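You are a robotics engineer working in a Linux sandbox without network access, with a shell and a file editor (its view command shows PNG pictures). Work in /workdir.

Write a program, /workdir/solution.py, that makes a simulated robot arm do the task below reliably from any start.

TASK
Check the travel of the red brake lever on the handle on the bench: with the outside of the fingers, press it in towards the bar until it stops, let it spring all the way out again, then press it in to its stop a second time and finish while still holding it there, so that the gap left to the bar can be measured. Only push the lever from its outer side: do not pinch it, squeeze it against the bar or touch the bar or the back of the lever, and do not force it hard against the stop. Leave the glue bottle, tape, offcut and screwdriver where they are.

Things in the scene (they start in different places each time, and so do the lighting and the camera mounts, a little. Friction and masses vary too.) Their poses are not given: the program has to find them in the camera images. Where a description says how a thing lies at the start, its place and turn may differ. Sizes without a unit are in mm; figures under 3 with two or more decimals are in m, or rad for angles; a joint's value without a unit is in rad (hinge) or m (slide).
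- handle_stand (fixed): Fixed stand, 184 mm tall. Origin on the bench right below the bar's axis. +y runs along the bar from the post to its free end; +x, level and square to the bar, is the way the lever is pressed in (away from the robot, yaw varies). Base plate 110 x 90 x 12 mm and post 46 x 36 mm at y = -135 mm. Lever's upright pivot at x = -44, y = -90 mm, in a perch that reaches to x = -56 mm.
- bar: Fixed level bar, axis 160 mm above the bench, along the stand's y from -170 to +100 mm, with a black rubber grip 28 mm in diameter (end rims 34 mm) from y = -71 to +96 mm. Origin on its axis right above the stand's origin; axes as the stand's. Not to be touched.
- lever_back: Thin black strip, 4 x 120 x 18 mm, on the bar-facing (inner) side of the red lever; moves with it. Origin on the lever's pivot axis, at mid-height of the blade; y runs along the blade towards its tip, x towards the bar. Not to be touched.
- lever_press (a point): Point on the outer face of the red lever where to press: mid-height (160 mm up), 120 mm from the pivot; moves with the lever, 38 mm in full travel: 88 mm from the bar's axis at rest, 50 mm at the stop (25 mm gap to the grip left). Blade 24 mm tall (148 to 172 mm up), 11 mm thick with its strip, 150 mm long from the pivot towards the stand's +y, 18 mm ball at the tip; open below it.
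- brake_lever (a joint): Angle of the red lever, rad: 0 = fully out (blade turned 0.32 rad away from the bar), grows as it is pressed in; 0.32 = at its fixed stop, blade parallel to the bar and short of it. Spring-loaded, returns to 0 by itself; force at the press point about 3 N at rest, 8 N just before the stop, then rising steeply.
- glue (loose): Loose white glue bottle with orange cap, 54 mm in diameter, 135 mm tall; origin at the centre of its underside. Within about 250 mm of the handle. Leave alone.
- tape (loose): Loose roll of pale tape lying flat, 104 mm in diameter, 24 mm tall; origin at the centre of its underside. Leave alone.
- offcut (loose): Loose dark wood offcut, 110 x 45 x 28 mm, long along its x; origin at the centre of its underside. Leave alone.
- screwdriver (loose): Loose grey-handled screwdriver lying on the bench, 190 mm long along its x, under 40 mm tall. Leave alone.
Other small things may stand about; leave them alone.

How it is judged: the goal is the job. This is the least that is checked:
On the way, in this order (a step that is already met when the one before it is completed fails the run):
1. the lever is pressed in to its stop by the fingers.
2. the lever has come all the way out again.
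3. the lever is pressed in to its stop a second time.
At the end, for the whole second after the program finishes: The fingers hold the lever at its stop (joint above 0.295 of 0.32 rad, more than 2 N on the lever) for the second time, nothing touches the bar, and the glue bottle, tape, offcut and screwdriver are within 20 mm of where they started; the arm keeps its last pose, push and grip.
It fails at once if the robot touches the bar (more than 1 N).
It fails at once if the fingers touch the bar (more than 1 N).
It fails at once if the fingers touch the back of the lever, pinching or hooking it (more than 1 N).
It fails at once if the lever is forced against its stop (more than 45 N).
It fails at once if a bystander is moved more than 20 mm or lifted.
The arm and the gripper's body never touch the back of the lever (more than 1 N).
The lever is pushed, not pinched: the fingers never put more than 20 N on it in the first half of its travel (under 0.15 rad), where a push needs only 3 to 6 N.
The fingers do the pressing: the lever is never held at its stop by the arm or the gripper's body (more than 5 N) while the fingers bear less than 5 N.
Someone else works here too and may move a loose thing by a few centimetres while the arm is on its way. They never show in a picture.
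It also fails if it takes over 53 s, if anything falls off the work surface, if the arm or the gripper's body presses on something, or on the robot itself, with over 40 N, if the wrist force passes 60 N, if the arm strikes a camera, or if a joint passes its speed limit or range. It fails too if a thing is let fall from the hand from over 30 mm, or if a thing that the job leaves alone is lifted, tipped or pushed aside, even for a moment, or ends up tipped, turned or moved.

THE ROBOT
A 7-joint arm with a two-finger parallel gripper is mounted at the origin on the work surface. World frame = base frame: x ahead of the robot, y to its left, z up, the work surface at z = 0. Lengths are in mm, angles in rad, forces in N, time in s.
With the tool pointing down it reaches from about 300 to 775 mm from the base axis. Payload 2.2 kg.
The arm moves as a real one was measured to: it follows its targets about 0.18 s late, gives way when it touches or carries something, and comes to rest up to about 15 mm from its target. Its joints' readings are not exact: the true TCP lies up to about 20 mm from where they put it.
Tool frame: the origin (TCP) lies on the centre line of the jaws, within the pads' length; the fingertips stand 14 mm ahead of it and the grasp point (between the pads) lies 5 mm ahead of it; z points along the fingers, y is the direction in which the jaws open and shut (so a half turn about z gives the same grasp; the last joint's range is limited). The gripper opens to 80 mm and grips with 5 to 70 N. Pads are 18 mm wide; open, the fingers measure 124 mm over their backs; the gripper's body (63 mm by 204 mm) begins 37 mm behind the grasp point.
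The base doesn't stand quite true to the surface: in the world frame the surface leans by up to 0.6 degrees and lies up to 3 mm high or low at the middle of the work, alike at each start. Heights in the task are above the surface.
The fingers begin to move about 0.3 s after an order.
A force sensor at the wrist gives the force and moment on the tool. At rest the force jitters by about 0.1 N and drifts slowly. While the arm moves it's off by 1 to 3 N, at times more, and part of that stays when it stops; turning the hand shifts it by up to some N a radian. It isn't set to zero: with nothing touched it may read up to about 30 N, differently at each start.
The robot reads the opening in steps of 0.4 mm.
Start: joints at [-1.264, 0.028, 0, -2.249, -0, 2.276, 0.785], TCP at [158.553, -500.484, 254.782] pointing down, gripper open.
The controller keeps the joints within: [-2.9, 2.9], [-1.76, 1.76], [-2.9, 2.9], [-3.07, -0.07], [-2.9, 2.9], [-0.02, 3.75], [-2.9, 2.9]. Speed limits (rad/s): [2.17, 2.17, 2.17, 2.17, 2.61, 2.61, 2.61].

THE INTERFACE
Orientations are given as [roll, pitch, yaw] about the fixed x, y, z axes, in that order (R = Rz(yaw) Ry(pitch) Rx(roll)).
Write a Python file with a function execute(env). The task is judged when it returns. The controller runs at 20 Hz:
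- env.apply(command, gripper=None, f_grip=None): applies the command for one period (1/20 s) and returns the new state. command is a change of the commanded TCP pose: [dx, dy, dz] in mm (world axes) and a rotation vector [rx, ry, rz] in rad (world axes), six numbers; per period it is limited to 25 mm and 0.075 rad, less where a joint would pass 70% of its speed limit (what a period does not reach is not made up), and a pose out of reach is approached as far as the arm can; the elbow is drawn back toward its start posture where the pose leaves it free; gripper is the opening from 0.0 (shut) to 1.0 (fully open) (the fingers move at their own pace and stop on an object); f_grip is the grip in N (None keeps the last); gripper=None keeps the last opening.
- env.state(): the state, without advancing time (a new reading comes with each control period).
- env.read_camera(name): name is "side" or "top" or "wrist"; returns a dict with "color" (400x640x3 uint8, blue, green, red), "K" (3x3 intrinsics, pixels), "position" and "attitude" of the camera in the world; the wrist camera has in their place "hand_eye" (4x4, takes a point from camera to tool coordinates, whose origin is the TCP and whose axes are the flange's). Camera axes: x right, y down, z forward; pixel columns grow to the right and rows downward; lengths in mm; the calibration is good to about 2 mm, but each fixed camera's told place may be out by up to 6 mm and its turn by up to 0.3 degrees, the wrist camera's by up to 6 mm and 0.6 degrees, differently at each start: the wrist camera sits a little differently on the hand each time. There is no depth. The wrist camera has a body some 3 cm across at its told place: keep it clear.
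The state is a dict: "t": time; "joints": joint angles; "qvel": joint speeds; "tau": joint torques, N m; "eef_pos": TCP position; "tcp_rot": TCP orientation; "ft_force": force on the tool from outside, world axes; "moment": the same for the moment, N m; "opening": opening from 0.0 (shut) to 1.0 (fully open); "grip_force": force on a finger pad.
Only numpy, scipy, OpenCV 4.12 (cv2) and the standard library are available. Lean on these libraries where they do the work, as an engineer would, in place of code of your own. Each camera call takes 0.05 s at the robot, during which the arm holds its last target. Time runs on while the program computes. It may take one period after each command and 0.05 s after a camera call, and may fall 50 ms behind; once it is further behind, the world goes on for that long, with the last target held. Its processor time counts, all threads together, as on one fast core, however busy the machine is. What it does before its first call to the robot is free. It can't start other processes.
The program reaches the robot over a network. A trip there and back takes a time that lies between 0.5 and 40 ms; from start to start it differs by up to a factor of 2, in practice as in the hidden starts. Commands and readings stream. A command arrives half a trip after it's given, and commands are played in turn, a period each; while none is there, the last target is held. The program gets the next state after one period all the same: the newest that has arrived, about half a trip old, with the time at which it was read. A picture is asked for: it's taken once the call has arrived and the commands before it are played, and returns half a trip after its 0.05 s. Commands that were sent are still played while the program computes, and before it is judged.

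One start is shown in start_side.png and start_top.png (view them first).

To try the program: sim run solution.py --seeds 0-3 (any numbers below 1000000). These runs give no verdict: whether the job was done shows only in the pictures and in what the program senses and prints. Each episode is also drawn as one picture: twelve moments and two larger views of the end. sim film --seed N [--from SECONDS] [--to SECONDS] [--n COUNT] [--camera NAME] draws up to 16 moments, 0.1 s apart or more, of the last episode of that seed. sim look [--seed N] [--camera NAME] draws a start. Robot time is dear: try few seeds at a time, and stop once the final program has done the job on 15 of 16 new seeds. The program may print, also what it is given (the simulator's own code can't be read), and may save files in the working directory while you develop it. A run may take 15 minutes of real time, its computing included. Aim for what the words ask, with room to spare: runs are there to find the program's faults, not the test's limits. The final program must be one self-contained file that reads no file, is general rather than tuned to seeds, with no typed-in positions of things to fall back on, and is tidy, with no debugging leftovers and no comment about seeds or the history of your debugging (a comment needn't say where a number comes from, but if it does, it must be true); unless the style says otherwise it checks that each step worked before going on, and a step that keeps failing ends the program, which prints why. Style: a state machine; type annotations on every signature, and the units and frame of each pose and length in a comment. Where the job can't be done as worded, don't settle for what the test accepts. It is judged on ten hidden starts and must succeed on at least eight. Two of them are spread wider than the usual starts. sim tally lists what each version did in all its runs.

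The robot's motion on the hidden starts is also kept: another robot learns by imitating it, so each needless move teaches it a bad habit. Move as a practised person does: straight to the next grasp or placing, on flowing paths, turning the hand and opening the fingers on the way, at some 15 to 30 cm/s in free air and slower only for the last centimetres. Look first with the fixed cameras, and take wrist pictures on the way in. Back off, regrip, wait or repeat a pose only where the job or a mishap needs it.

View /workdir/start_side.png

View /workdir/start_top.png

```bash
cd /workdir; ls -la; sim --help; sim run --help; sim look --help; sim film --help; python3 -V; nproc
```

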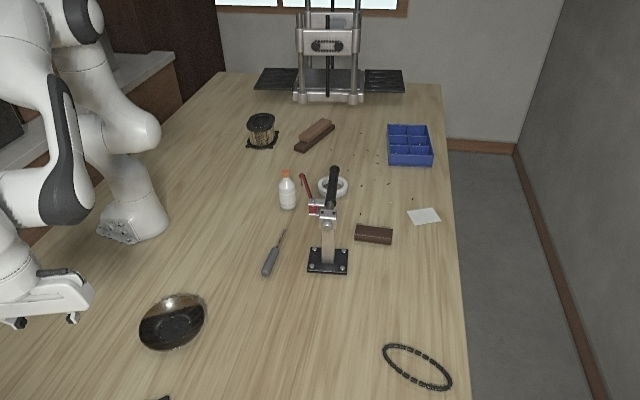

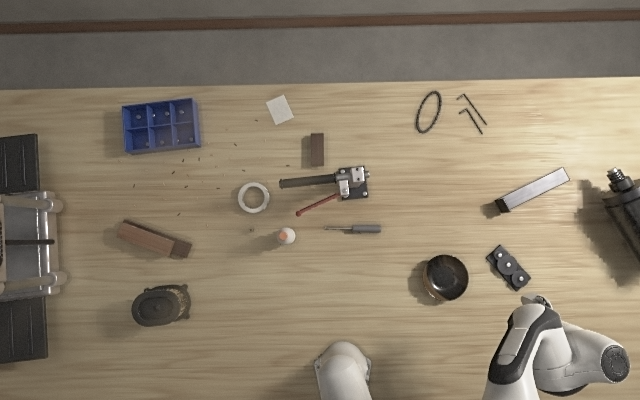

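```text
total 652
drwxr-xr-x  3 agent agent   4096 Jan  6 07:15 .
drwxr-xr-x 23 root  root    4096 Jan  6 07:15 ..
drwxr-xr-x  2 agent agent   4096 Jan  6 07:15 pics
-rw-r--r--  1 agent agent 331847 Jan  1  1970 start_side.png
-rw-r--r--  1 agent agent 317627 Jan  1  1970 start_top.png
usage: sim [-h] {run,look,film,tally} ...

positional arguments:
  {run,look,film,tally}

options:
  -h, --help            show this help message and exit
usage: sim run [-h] [--seeds SEEDS] [--film] program

positional arguments:
  program

options:
  -h, --help     show this help message and exit
  --seeds SEEDS
  --film
usage: sim look [-h] [--seed SEED] [--camera CAMERA]

options:
  -h, --help       show this help message and exit
  --seed SEED
  --camera CAMERA
usage: sim film [-h] [--seed SEED] [--from START] [--to STOP] [--n N]
                [--camera CAMERA]

options:
  -h, --help       show this help message and exit
  --seed SEED
  --from START
  --to STOP
  --n N
  --camera CAMERA
Python 3.13.15
4
```

```bash
cd /workdir; for s in 0 1 2; do sim look --seed $s; done; sim look --seed 0 --camera wrist; ls -la pics; sim tally
```

```text
picture: /workdir/pics/look_1.png
picture: /workdir/pics/look_2.png
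picture: /workdir/pics/look_3.png
picture: /workdir/pics/look_4.png
total 1336
drwxr-xr-x 2 agent agent   4096 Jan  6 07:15 .
drwxr-xr-x 3 agent agent   4096 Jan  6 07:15 ..
-rw-r--r-- 1 agent agent 337814 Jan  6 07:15 look_1.png
-rw-r--r-- 1 agent agent 341717 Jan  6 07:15 look_2.png
-rw-r--r-- 1 agent agent 340738 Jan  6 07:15 look_3.png
-rw-r--r-- 1 agent agent 330626 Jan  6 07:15 look_4.png
no runs yet
```

View /workdir/pics/look_1.png

View /workdir/pics/look_2.png

View /workdir/pics/look_4.png

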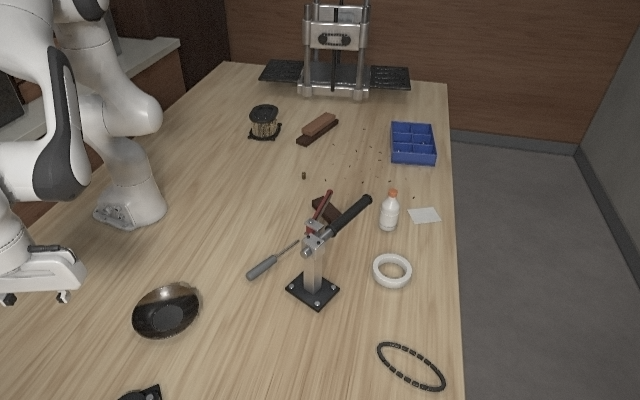

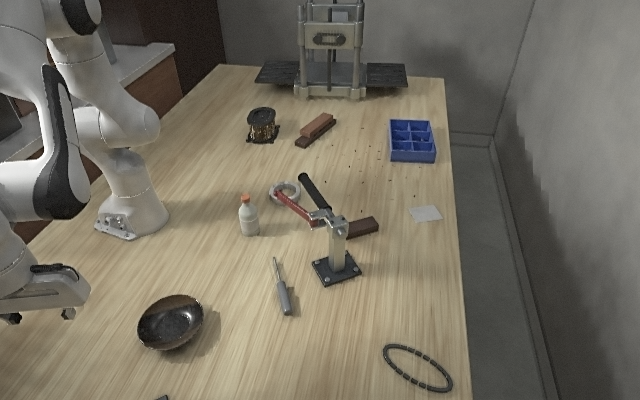

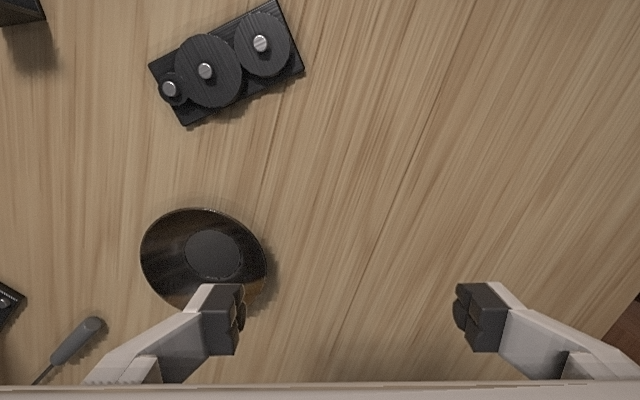

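```bash
cd /workdir; mkdir -p dev data; cat > dev/grab.py <<'E'
import pickle, os, numpy as np
def execute(env):
    d={n:env.read_camera(n) for n in ("top","side","wrist")}
    d["state"]=env.state()
    i=len([f for f in os.listdir("/workdir/data") if f.startswith("start")])
    import hashlib
    h=hashlib.md5(d["top"]["color"].tobytes()).hexdigest()[:6]
    pickle.dump(d,open(f"/workdir/data/start_{h}.pkl","wb"))
    np.set_printoptions(precision=3,suppress=True)
    print(h)
    for n in ("top","side","wrist"):
        print(n,{k:v for k,v in d[n].items() if k!="color"})
    print(d["state"])
E
sim run dev/grab.py --seeds 0-1; ls data
```

```text
seed 0: ran (1.52 s)
  peaks (forces smoothed over 0.04 s; joint_speed as a share of its limit): {'wrist_N': 0.06, 'joint_speed': 0.0}
  printed:
    5be10f
    top {'K': array([[371.166,   0.   , 321.392],
           [  0.   , 371.166, 202.318],
           [  0.   ,   0.   ,   1.   ]]), 'position': array([ 429.581,   56.824, 1254.859]), 'attitude': array([-3.054, -0.   , -1.578])}
    side {'K': array([[398.994,   0.   , 312.508],
           [  0.   , 398.994, 197.283],
           [  0.   ,   0.   ,   1.   ]]), 'position': array([ 736.658, -810.269,  818.347]), 'attitude': array([-2.239, -0.003,  0.235])}
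    wrist {'K': array([[279.745,   0.   , 323.681],
           [  0.   , 279.745, 198.114],
           [  0.   ,   0.   ,   1.   ]]), 'hand_eye': array([[ -0.001,  -0.951,  -0.311,  66.806],
           [  1.   ,  -0.001,  -0.   ,  -7.447],
           [ -0.   ,  -0.311,   0.951, -79.172],
           [  0.   ,   0.   ,   0.   ,   1.   ]])}
    {'t': 0.2083, 'joints': array([-1.264,  0.026,  0.   , -2.248, -0.   ,  2.276,  0.785]), 'qvel': array([ 0.   ,  0.001, -0.   ,  0.001, -0.   ,  0.001, -0.001]), 'tau': array([  0.151, -28.939,   0.114,  20.593,   0.459,   2.246,   0.15 ]), 'eef_pos': array([ 158.626, -500.773,  255.615]), 'tcp_rot': array([-3.142, -0.002, -1.264]), 'ft_force': array([ 2.495,  4.537, -7.557]), 'moment': array([ 0.143, -0.009,  0.038]), 'grip_force': 0.0, 'opening': 1.0000869565217392}
seed 1: ran (1.49 s)
  peaks (forces smoothed over 0.04 s; joint_speed as a share of its limit): {'wrist_N': 0.06, 'joint_speed': 0.0}
  printed:
    fe9f51
    top {'K': array([[371.166,   0.   , 321.392],
           [  0.   , 371.166, 202.318],
           [  0.   ,   0.   ,   1.   ]]), 'position': array([ 412.19 ,   67.362, 1276.031]), 'attitude': array([-3.044,  0.004, -1.591])}
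    side {'K': array([[398.994,   0.   , 312.508],
           [  0.   , 398.994, 197.283],
           [  0.   ,   0.   ,   1.   ]]), 'position': array([ 736.303, -795.964,  832.791]), 'attitude': array([-2.252,  0.027,  0.213])}
    wrist {'K': array([[279.745,   0.   , 323.681],
           [  0.   , 279.745, 198.114],
           [  0.   ,   0.   ,   1.   ]]), 'hand_eye': array([[ -0.001,  -0.951,  -0.311,  66.806],
           [  1.   ,  -0.001,  -0.   ,  -7.443],
           [ -0.   ,  -0.311,   0.951, -79.173],
           [  0.   ,   0.   ,   0.   ,   1.   ]])}
    {'t': 0.1833, 'joints': array([-1.264,  0.027,  0.   , -2.248,  0.   ,  2.276,  0.785]), 'qvel': array([-0.002, -0.002,  0.001,  0.   ,  0.   ,  0.001, -0.   ]), 'tau': array([  0.118, -28.916,   0.181,  20.609,   0.463,   2.224,   0.137]), 'eef_pos': array([ 158.637, -500.771,  255.608]), 'tcp_rot': array([-3.142, -0.002, -1.264]), 'ft_force': array([ 0.653, -4.526, -1.864]), 'moment': array([ 0.005, -0.003,  0.009]), 'grip_force': 0.0, 'opening': 1.0000869565217392}
2 run
start_5be10f.pkl
start_fe9f51.pkl
```

```bash
cd /workdir; sim run dev/grab.py --seeds 2-23 | grep -A2 '^seed' | grep -v peaks | head -80 >/dev/null; ls -tr data; cat > dev/mont.py <<'E'
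import pickle,glob,os,cv2,numpy as np
fs=sorted(glob.glob('data/start_*.pkl'),key=os.path.getmtime)
for cam,(x0,y0,w,h) in dict(top=(200,90,240,180),side=(200,140,240,180)).items():
    ims=[cv2.resize(pickle.load(open(f,'rb'))[cam]['color'][y0:y0+h,x0:x0+w],None,fx=1.7,fy=1.7,interpolation=cv2.INTER_CUBIC) for f in fs]
    for i,m in enumerate(ims): cv2.putText(m,str(i),(5,20),0,.7,(0,0,255),2)
    cv2.imwrite(f'pics/m_{cam}.png',np.vstack([np.hstack(ims[i:i+4]) for i in range(0,24,4)]))
E
python3 dev/mont.py
```

View /workdir/pics/m_top.png

View /workdir/pics/m_side.png

```text
start_5be10f.pkl
start_fe9f51.pkl
start_734bb7.pkl
start_d31438.pkl
start_63421c.pkl
start_ffa7a9.pkl
start_9038d6.pkl
start_5faf8d.pkl
start_b09043.pkl
start_2b41c6.pkl
start_b3a299.pkl
start_060fa5.pkl
start_3e3220.pkl
start_4e0c7c.pkl
start_de55a2.pkl
start_5af325.pkl
start_10585e.pkl
start_b6a547.pkl
start_a85770.pkl
start_e31545.pkl
start_3b38f3.pkl
start_aea92d.pkl
start_b384d7.pkl
start_eaab08.pkl
```

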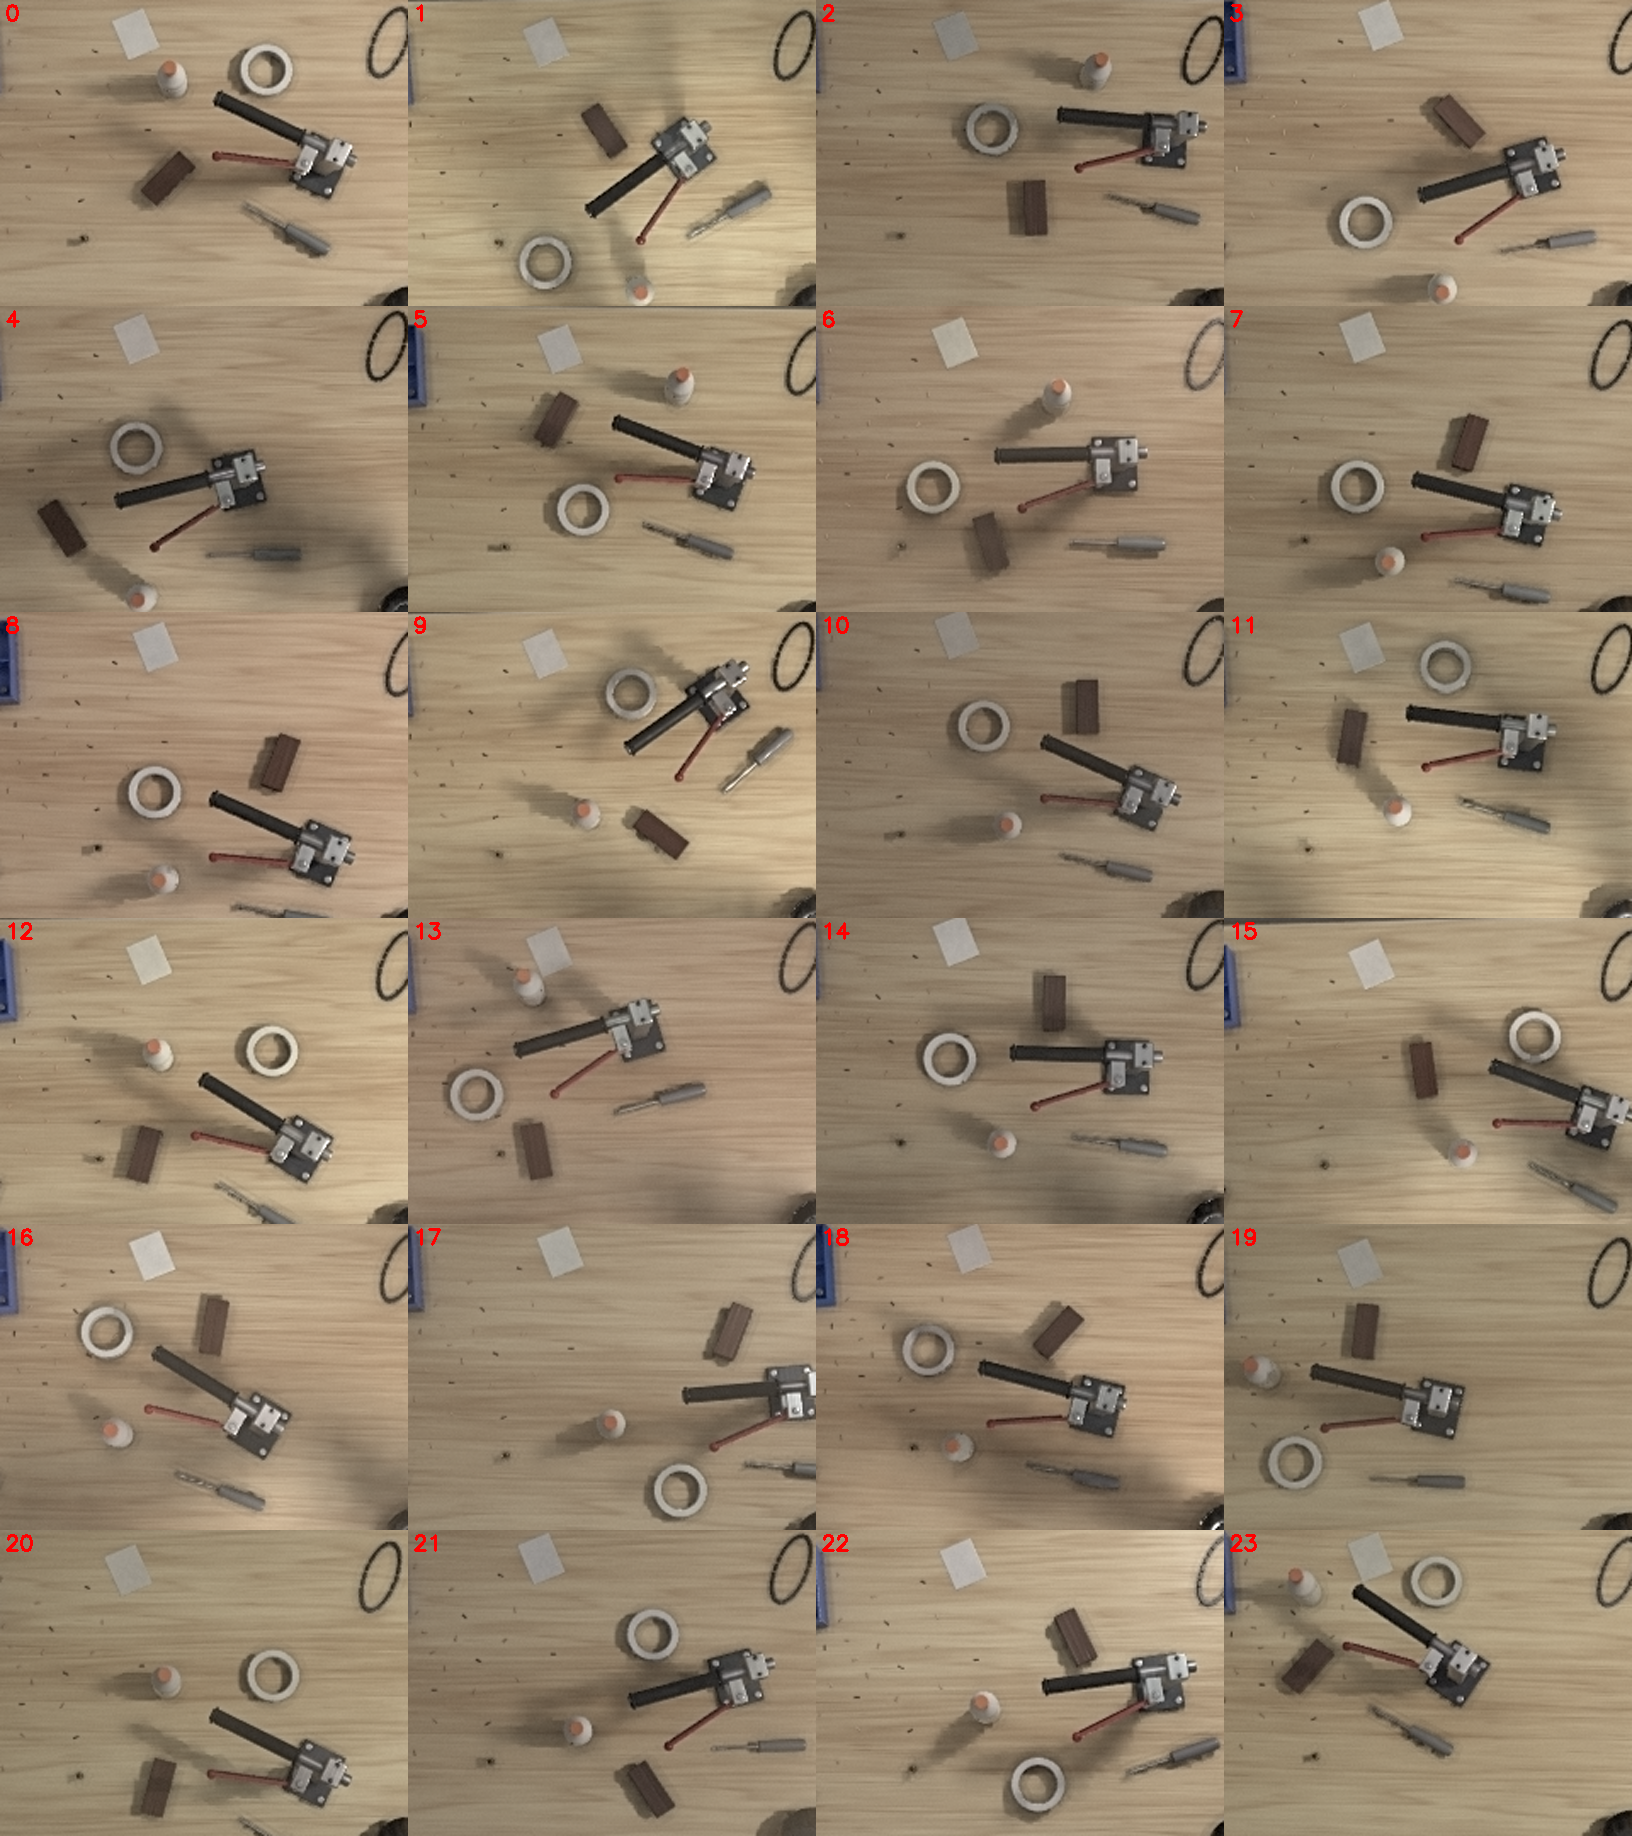

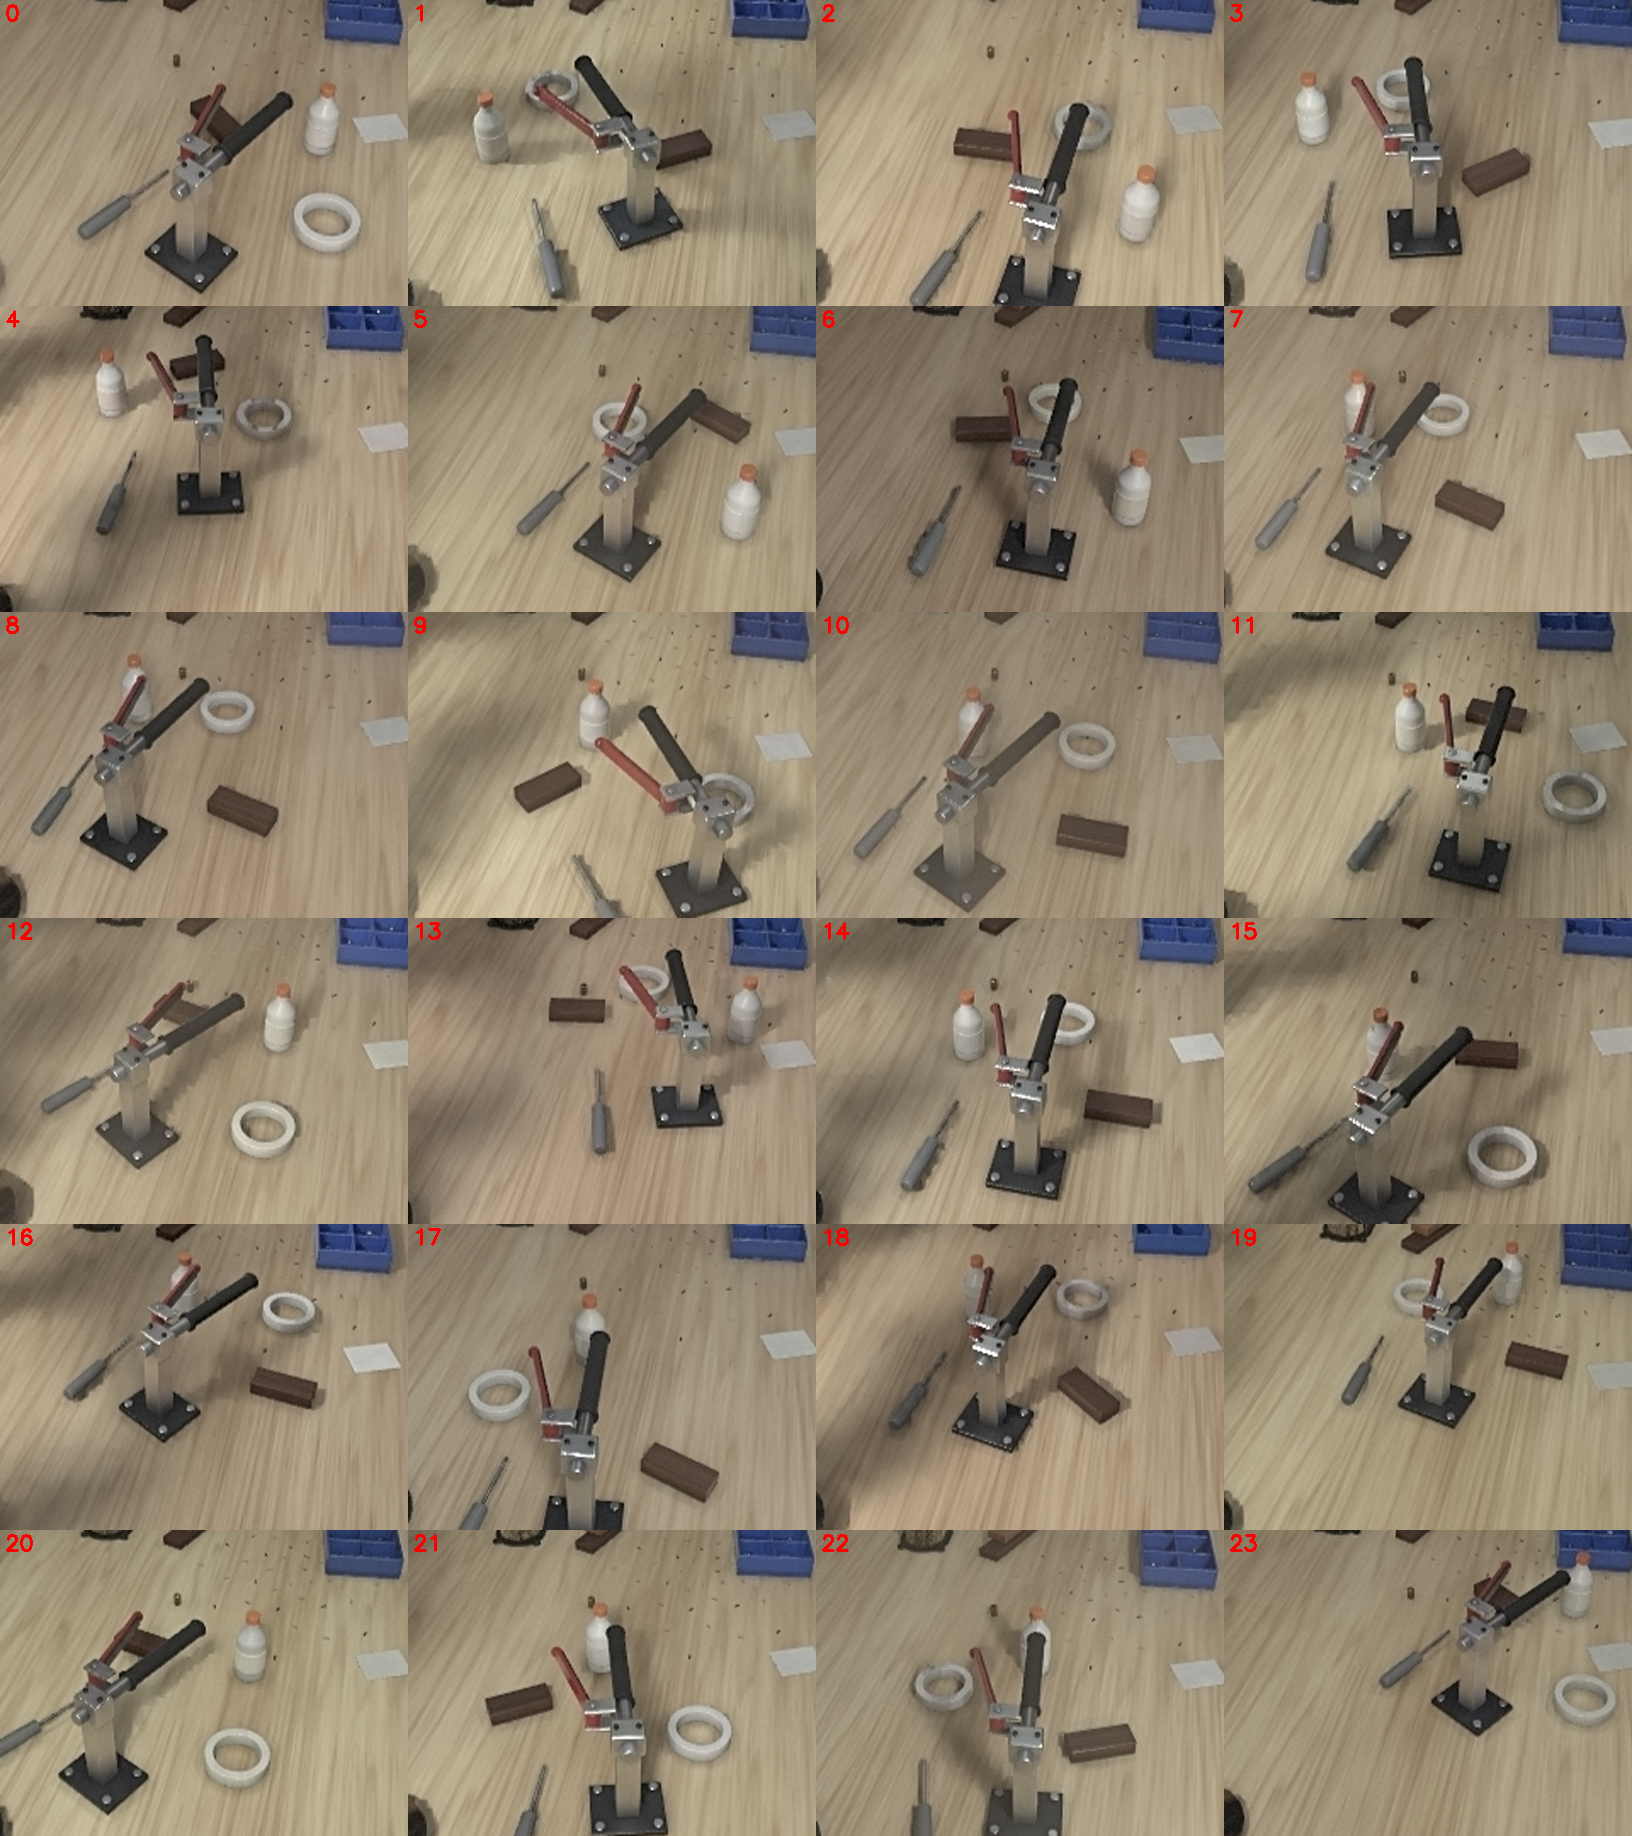

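```bash
cd /workdir; cat > dev/col.py <<'E'
import pickle,glob,os,cv2,numpy as np
fs=sorted(glob.glob('data/start_*.pkl'),key=os.path.getmtime)
rows=[]
for i in (0,4,10,16):
    im=pickle.load(open(fs[i],'rb'))['top']['color']
    b,g,r=cv2.split(im.astype(np.float32))
    red=(r-2*g+b)/(r+g+b+30)
    rows.append(np.hstack([im,cv2.cvtColor(np.clip(red*1000+50,0,255).astype(np.uint8),cv2.COLOR_GRAY2BGR)]))
cv2.imwrite('pics/t.png',np.vstack(rows))
E
python3 dev/col.py
```

View /workdir/pics/t.png

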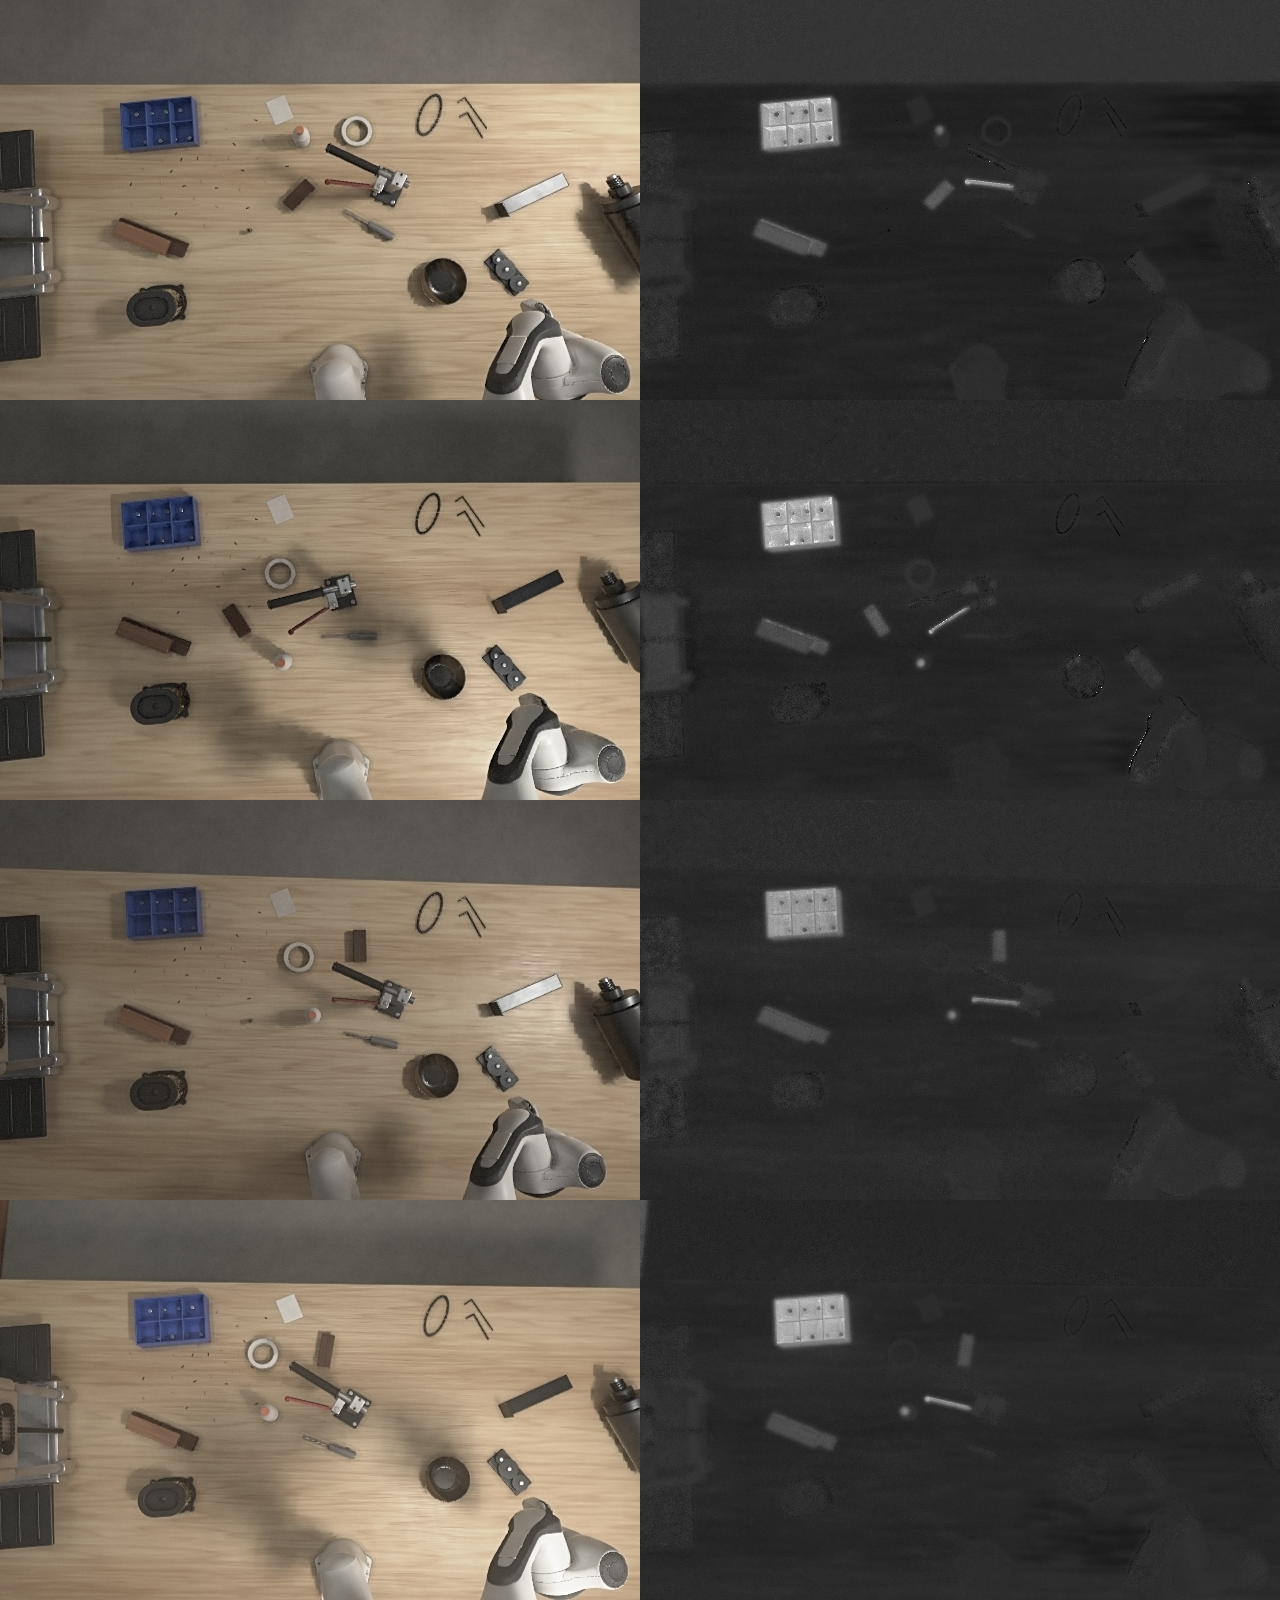

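```bash
cd /workdir; cat > dev/coarse.py <<'E'
import numpy as np, cv2
from scipy.spatial.transform import Rotation as Rot
from scipy.ndimage import map_coordinates
from scipy.optimize import minimize
PIVOT=np.array([-44.,-90.,0.]); TRAVEL=.32; BAR_H=160.
def rz(a): c,s=np.cos(a),np.sin(a); return np.array([[c,-s,0],[s,c,0],[0,0,1.]])
class View:
    def __init__(s,img,K,R,p): s.img,s.K,s.R,s.p=img,K,R,p
    def project(s,P):
        q=(P-s.p)@s.R@s.K.T; return q[...,:2]/q[...,2:]
    def onplane(s,uv,z):
        d=np.c_[uv,np.ones(len(uv))]@np.linalg.inv(s.K).T@s.R.T
        return s.p+d*((z-s.p[2])/d[:,2:])
def fixed(c): return View(c['color'],c['K'],Rot.from_euler('xyz',c['attitude']).as_matrix(),c['position'])
def redness(im):
    b,g,r=cv2.split(im.astype(np.float32))
    return (r-g-np.abs(g-b))/(r+g+b+30)
def lever(P,th): return PIVOT+P@rz(TRAVEL-th).T
def grid(xs,ys): return np.array([[x,y,0.] for x in xs for y in ys])
def samp(m,uv): return map_coordinates(m,[uv[:,1],uv[:,0]],order=1,mode='nearest')
L_on=lever(grid([-2],np.linspace(25,154,24)),0); L_off=lever(np.r_[grid([-16,12],np.linspace(25,154,12)),grid([-6,-2,2],[164,168])],0)
G_on=grid([-10,0,10],np.linspace(-65,95,12)); G_off=np.r_[grid([-20,20],np.linspace(-55,95,12)),grid([-10,-5,0,5,10],[103,106])]
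def locate(v):
    red=cv2.GaussianBlur(redness(v.img),(0,0),.7); lum=np.log(cv2.GaussianBlur(v.img.astype(np.float32).mean(2),(0,0),.7)+10)
    ridge=cv2.morphologyEx(red,cv2.MORPH_TOPHAT,np.ones((9,9),np.uint8))
    def contrast(p):
        f=lambda m,P: samp(m,v.project(P@rz(p[2]/100).T+[p[0],p[1],BAR_H])).mean()
        return f(red,L_on)-f(red,L_off), f(lum,G_off)-f(lum,G_on)
    def cost(p):
        a,b=contrast(p); return -(5*a+b)
    seeds=[]
    for thr in (.03,.06):
      n,lab,st,_=cv2.connectedComponentsWithStats((ridge>thr).astype(np.uint8))
      for i in np.flatnonzero(st[1:,4]>40)+1:
        P=v.onplane(np.argwhere(lab==i)[:,::-1],BAR_H)[:,:2]; c=P.mean(0)
        ax=np.linalg.svd(P-c,full_matrices=False)[2][0]
        for d in (ax,-ax):
            s=(P-c)@d
            if not 70<np.ptp(s)<260: continue
            yaw=np.arctan2(-d[0],d[1])-TRAVEL
            o=c+d*s.max()-(rz(yaw)@lever(np.array([0,159.,0]),0))[:2]
            seeds.append(np.r_[o,yaw*100])
    seeds.sort(key=cost)
    r=min((minimize(cost,s,method='Nelder-Mead',options=dict(initial_simplex=s+np.r_[np.zeros((1,3)),4*np.eye(3)],xatol=.3,fatol=1e-2)) for s in seeds[:2]),key=lambda r:r.fun)
    return np.array([r.x[0],r.x[1],BAR_H,(r.x[2]/100+np.pi)%(2*np.pi)-np.pi]),contrast(r.x),[round(-cost(s),2) for s in seeds]
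if __name__=="__main__":
    import pickle,glob,os,time
    np.set_printoptions(precision=2,suppress=True)
    ims=[]
    for f in sorted(glob.glob('data/start_*.pkl'),key=os.path.getmtime):
        v=fixed(pickle.load(open(f,'rb'))['top']); t=time.process_time(); p,c,s=locate(v); print(p,np.array(c),np.array(s),round(time.process_time()-t,3))
        m=cv2.resize(v.img,None,fx=3,fy=3,interpolation=cv2.INTER_CUBIC)
        for P,col in((L_on,(0,255,0)),(G_on,(0,255,0)),(G_off,(255,0,0)),(L_off,(255,0,0))):
            for u in v.project(P@rz(p[3]).T+p[:3]): cv2.circle(m,tuple(np.round(u*3+1).astype(int)),1,col,-1)
        c=np.round(v.project(p[:3])*3).astype(int); ims.append(m[c[1]-110:c[1]+130,c[0]-130:c[0]+130])
    cv2.imwrite('pics/t.png',np.vstack([np.hstack(ims[i:i+6]) for i in range(0,24,6)]))
E
python3 dev/coarse.py
```

View /workdir/pics/t.png

```text
[651.76 -48.05 160.    -0.45] [0.1  1.03] [ 1.46  1.43  0.46  0.45  0.24  0.1   0.05 -0.09] 0.041
[541.03  39.34 160.     0.61] [0.08 1.08] [1.4  1.3  0.32 0.31 0.06 0.03] 0.029
[663.55 -98.89 160.    -0.07] [0.11 0.87] [1.37 1.31 0.57 0.55] 0.028
[529.44   9.74 160.     0.32] [0.1  0.76] [1.17 1.09 0.53 0.53] 0.027
[532.83 125.36 160.     0.23] [0.09 0.86] [ 1.23  1.21  0.31  0.26  0.08  0.03 -0.   -0.13] 0.028
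[631.76 -12.28 160.    -0.36] [0.1  1.02] [ 1.48  1.48  0.41  0.4  -0.06 -0.29] 0.03
[606.35   6.45 160.     0.04] [0.07 0.67] [ 0.97  0.95  0.32  0.28  0.06 -0.04] 0.029
[534.94 -12.36 160.    -0.22] [0.1  0.94] [ 1.4   1.36  0.46  0.46  0.07 -0.04] 0.032
[493.78 -20.   160.    -0.39] [0.1  1.06] [ 1.51  1.44  0.62  0.6   0.05  0.02  0.02 -0.08] 0.032
[678.64 -35.43 160.     0.6 ] [0.11 0.85] [1.3  1.21 0.54 0.54] 0.03
[580.82 -69.63 160.    -0.41] [0.07 0.83] [1.13 1.08 0.24 0.18] 0.032
[677.14   7.35 160.    -0.12] [0.11 1.04] [1.54 1.5  0.53 0.53] 0.03
[527.18   3.71 160.    -0.56] [0.1  0.98] [ 1.44  1.41  0.49  0.46  0.09 -0.   -0.04 -0.1 ] 0.031
[658.04 152.76 160.     0.27] [0.08 0.7 ] [1.06 1.01 0.35 0.35] 0.025
[604.74 -12.34 160.    -0.  ] [0.09 0.77] [ 1.16  1.1   0.47  0.45  0.06  0.06  0.04 -0.09] 0.036
[ 573.96 -128.26  160.     -0.37] [0.1 0.7] [ 1.15  1.09  0.43  0.42 -0.01 -0.05] 0.03
[577.95  93.53 160.    -0.53] [0.08 0.55] [0.91 0.88 0.4  0.39] 0.029
[ 558.06 -130.33  160.      0.09] [0.07 0.67] [0.99 0.99 0.42 0.4 ] 0.028
[568.73  62.46 160.    -0.23] [0.08 0.81] [1.17 1.15 0.44 0.41 0.35 0.25 0.23 0.08] 0.03
[592.   175.46 160.    -0.23] [0.06 0.73] [0.99 0.9  0.25 0.23] 0.028
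[505.99 -41.96 160.    -0.48] [0.08 0.86] [1.2  1.18 0.38 0.37] 0.027
[574.71 -72.3  160.     0.27] [0.1 0.7] [1.08 1.   0.44 0.41] 0.029
[591.37 -58.06 160.     0.12] [0.11 1.05] [ 1.48  1.4   0.46  0.46  0.1   0.1   0.09 -0.1 ] 0.031
[693.46 121.03 160.    -0.58] [0.1  1.16] [1.56 1.56 0.43 0.42] 0.03
```

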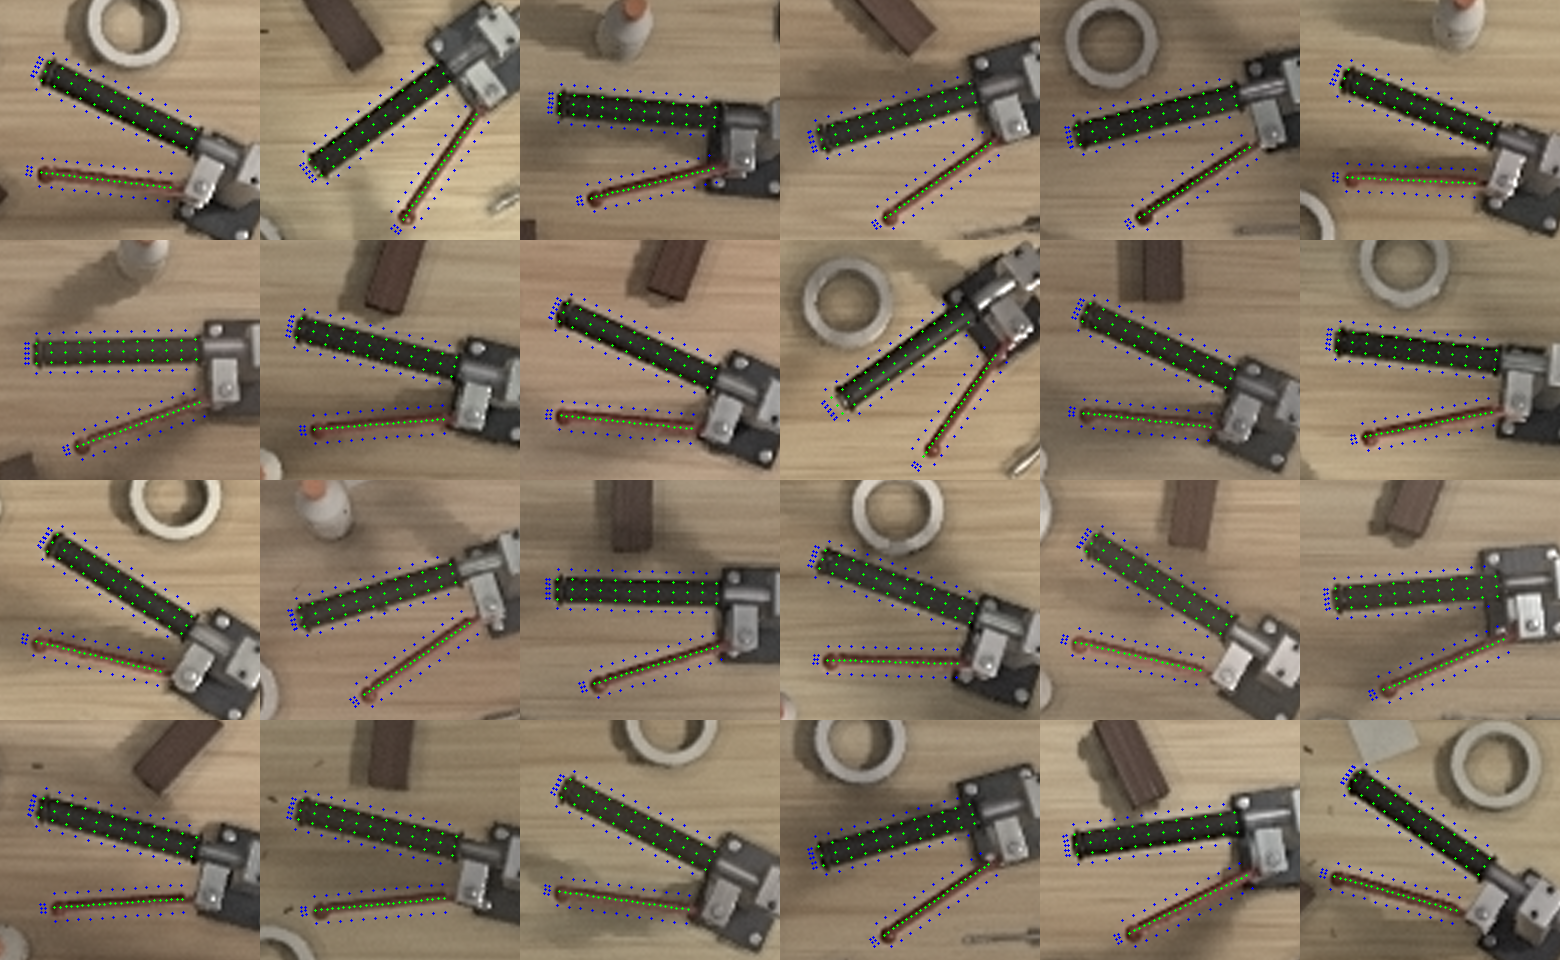

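```bash
cd /workdir; (sed '/^if __name__/,$d' dev/coarse.py; cat <<'E'
import pickle
def execute(env):
    top=env.read_camera('top'); w0=env.read_camera('wrist'); p,_,_=locate(fixed(top))
    s=env.state(); cmd=np.array(s['eef_pos']); Rc=Rot.from_euler('xyz',s['tcp_rot']); log=[]; pics=[dict(cam=w0,s0=s,s1=s,name='wrist')]
    def step(P,R,g=0.):
        nonlocal cmd,Rc
        s=env.apply(np.r_[P-cmd,(R*Rc.inv()).as_rotvec()],gripper=g,f_grip=40); cmd=P.copy(); Rc=R; log.append(dict(s,cmd=cmd.copy(),Rc=Rc.as_rotvec()))
    def pic(n='wrist'):
        s0=env.state(); c=env.read_camera(n); pics.append(dict(cam=c,s0=s0,s1=env.state(),name=n))
    def move(P,R,T,shots=()):
        a,Ra=cmd.copy(),Rc; n=int(T*20)
        for i in range(1,n+1):
            u=i/n; u=u*u*(3-2*u); step(a+(P-a)*u,Rot.from_rotvec(u*(R*Ra.inv()).as_rotvec())*Ra)
            if i in shots: pic()
    W=lambda x,y,z: rz(p[3])@np.array([x,y,z-160.])+p[:3]
    R=Rot.from_euler('xyz',[np.pi,0,p[3]+.16])
    move(W(-125,15,250),R,3.0,(44,50,56)); move(cmd,R,.8); pic()
    move(W(-135,15,180),R,1.0,(10,)); move(cmd,R,.8); pic(); pic('side'); pic('top')
    pickle.dump(dict(p=p,log=log,pics=pics,top=top),open('/workdir/data/probe_%d.pkl'%p[0],'wb')); print(p)
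E
) > dev/probe.py; sim run dev/probe.py --seeds 0-1; ls data/probe*
```

```text
seed 0: ran (7.66 s)
  peaks (forces smoothed over 0.04 s; joint_speed as a share of its limit): {'wrist_N': 1.67, 'joint_speed': 0.22}
  printed:
    [ 6.51757503e+02 -4.80470174e+01  1.60000000e+02 -4.46728573e-01]
seed 1: ran (7.54 s)
  peaks (forces smoothed over 0.04 s; joint_speed as a share of its limit): {'wrist_N': 1.28, 'joint_speed': 0.25}
  printed:
    [541.03032535  39.33997069 160.           0.61460183]
seed 0 drawn, picture: /workdir/pics/film_26_0.png
seed 1 drawn, picture: /workdir/pics/film_26_1.png
2 run
data/probe_541.pkl
data/probe_651.pkl
```

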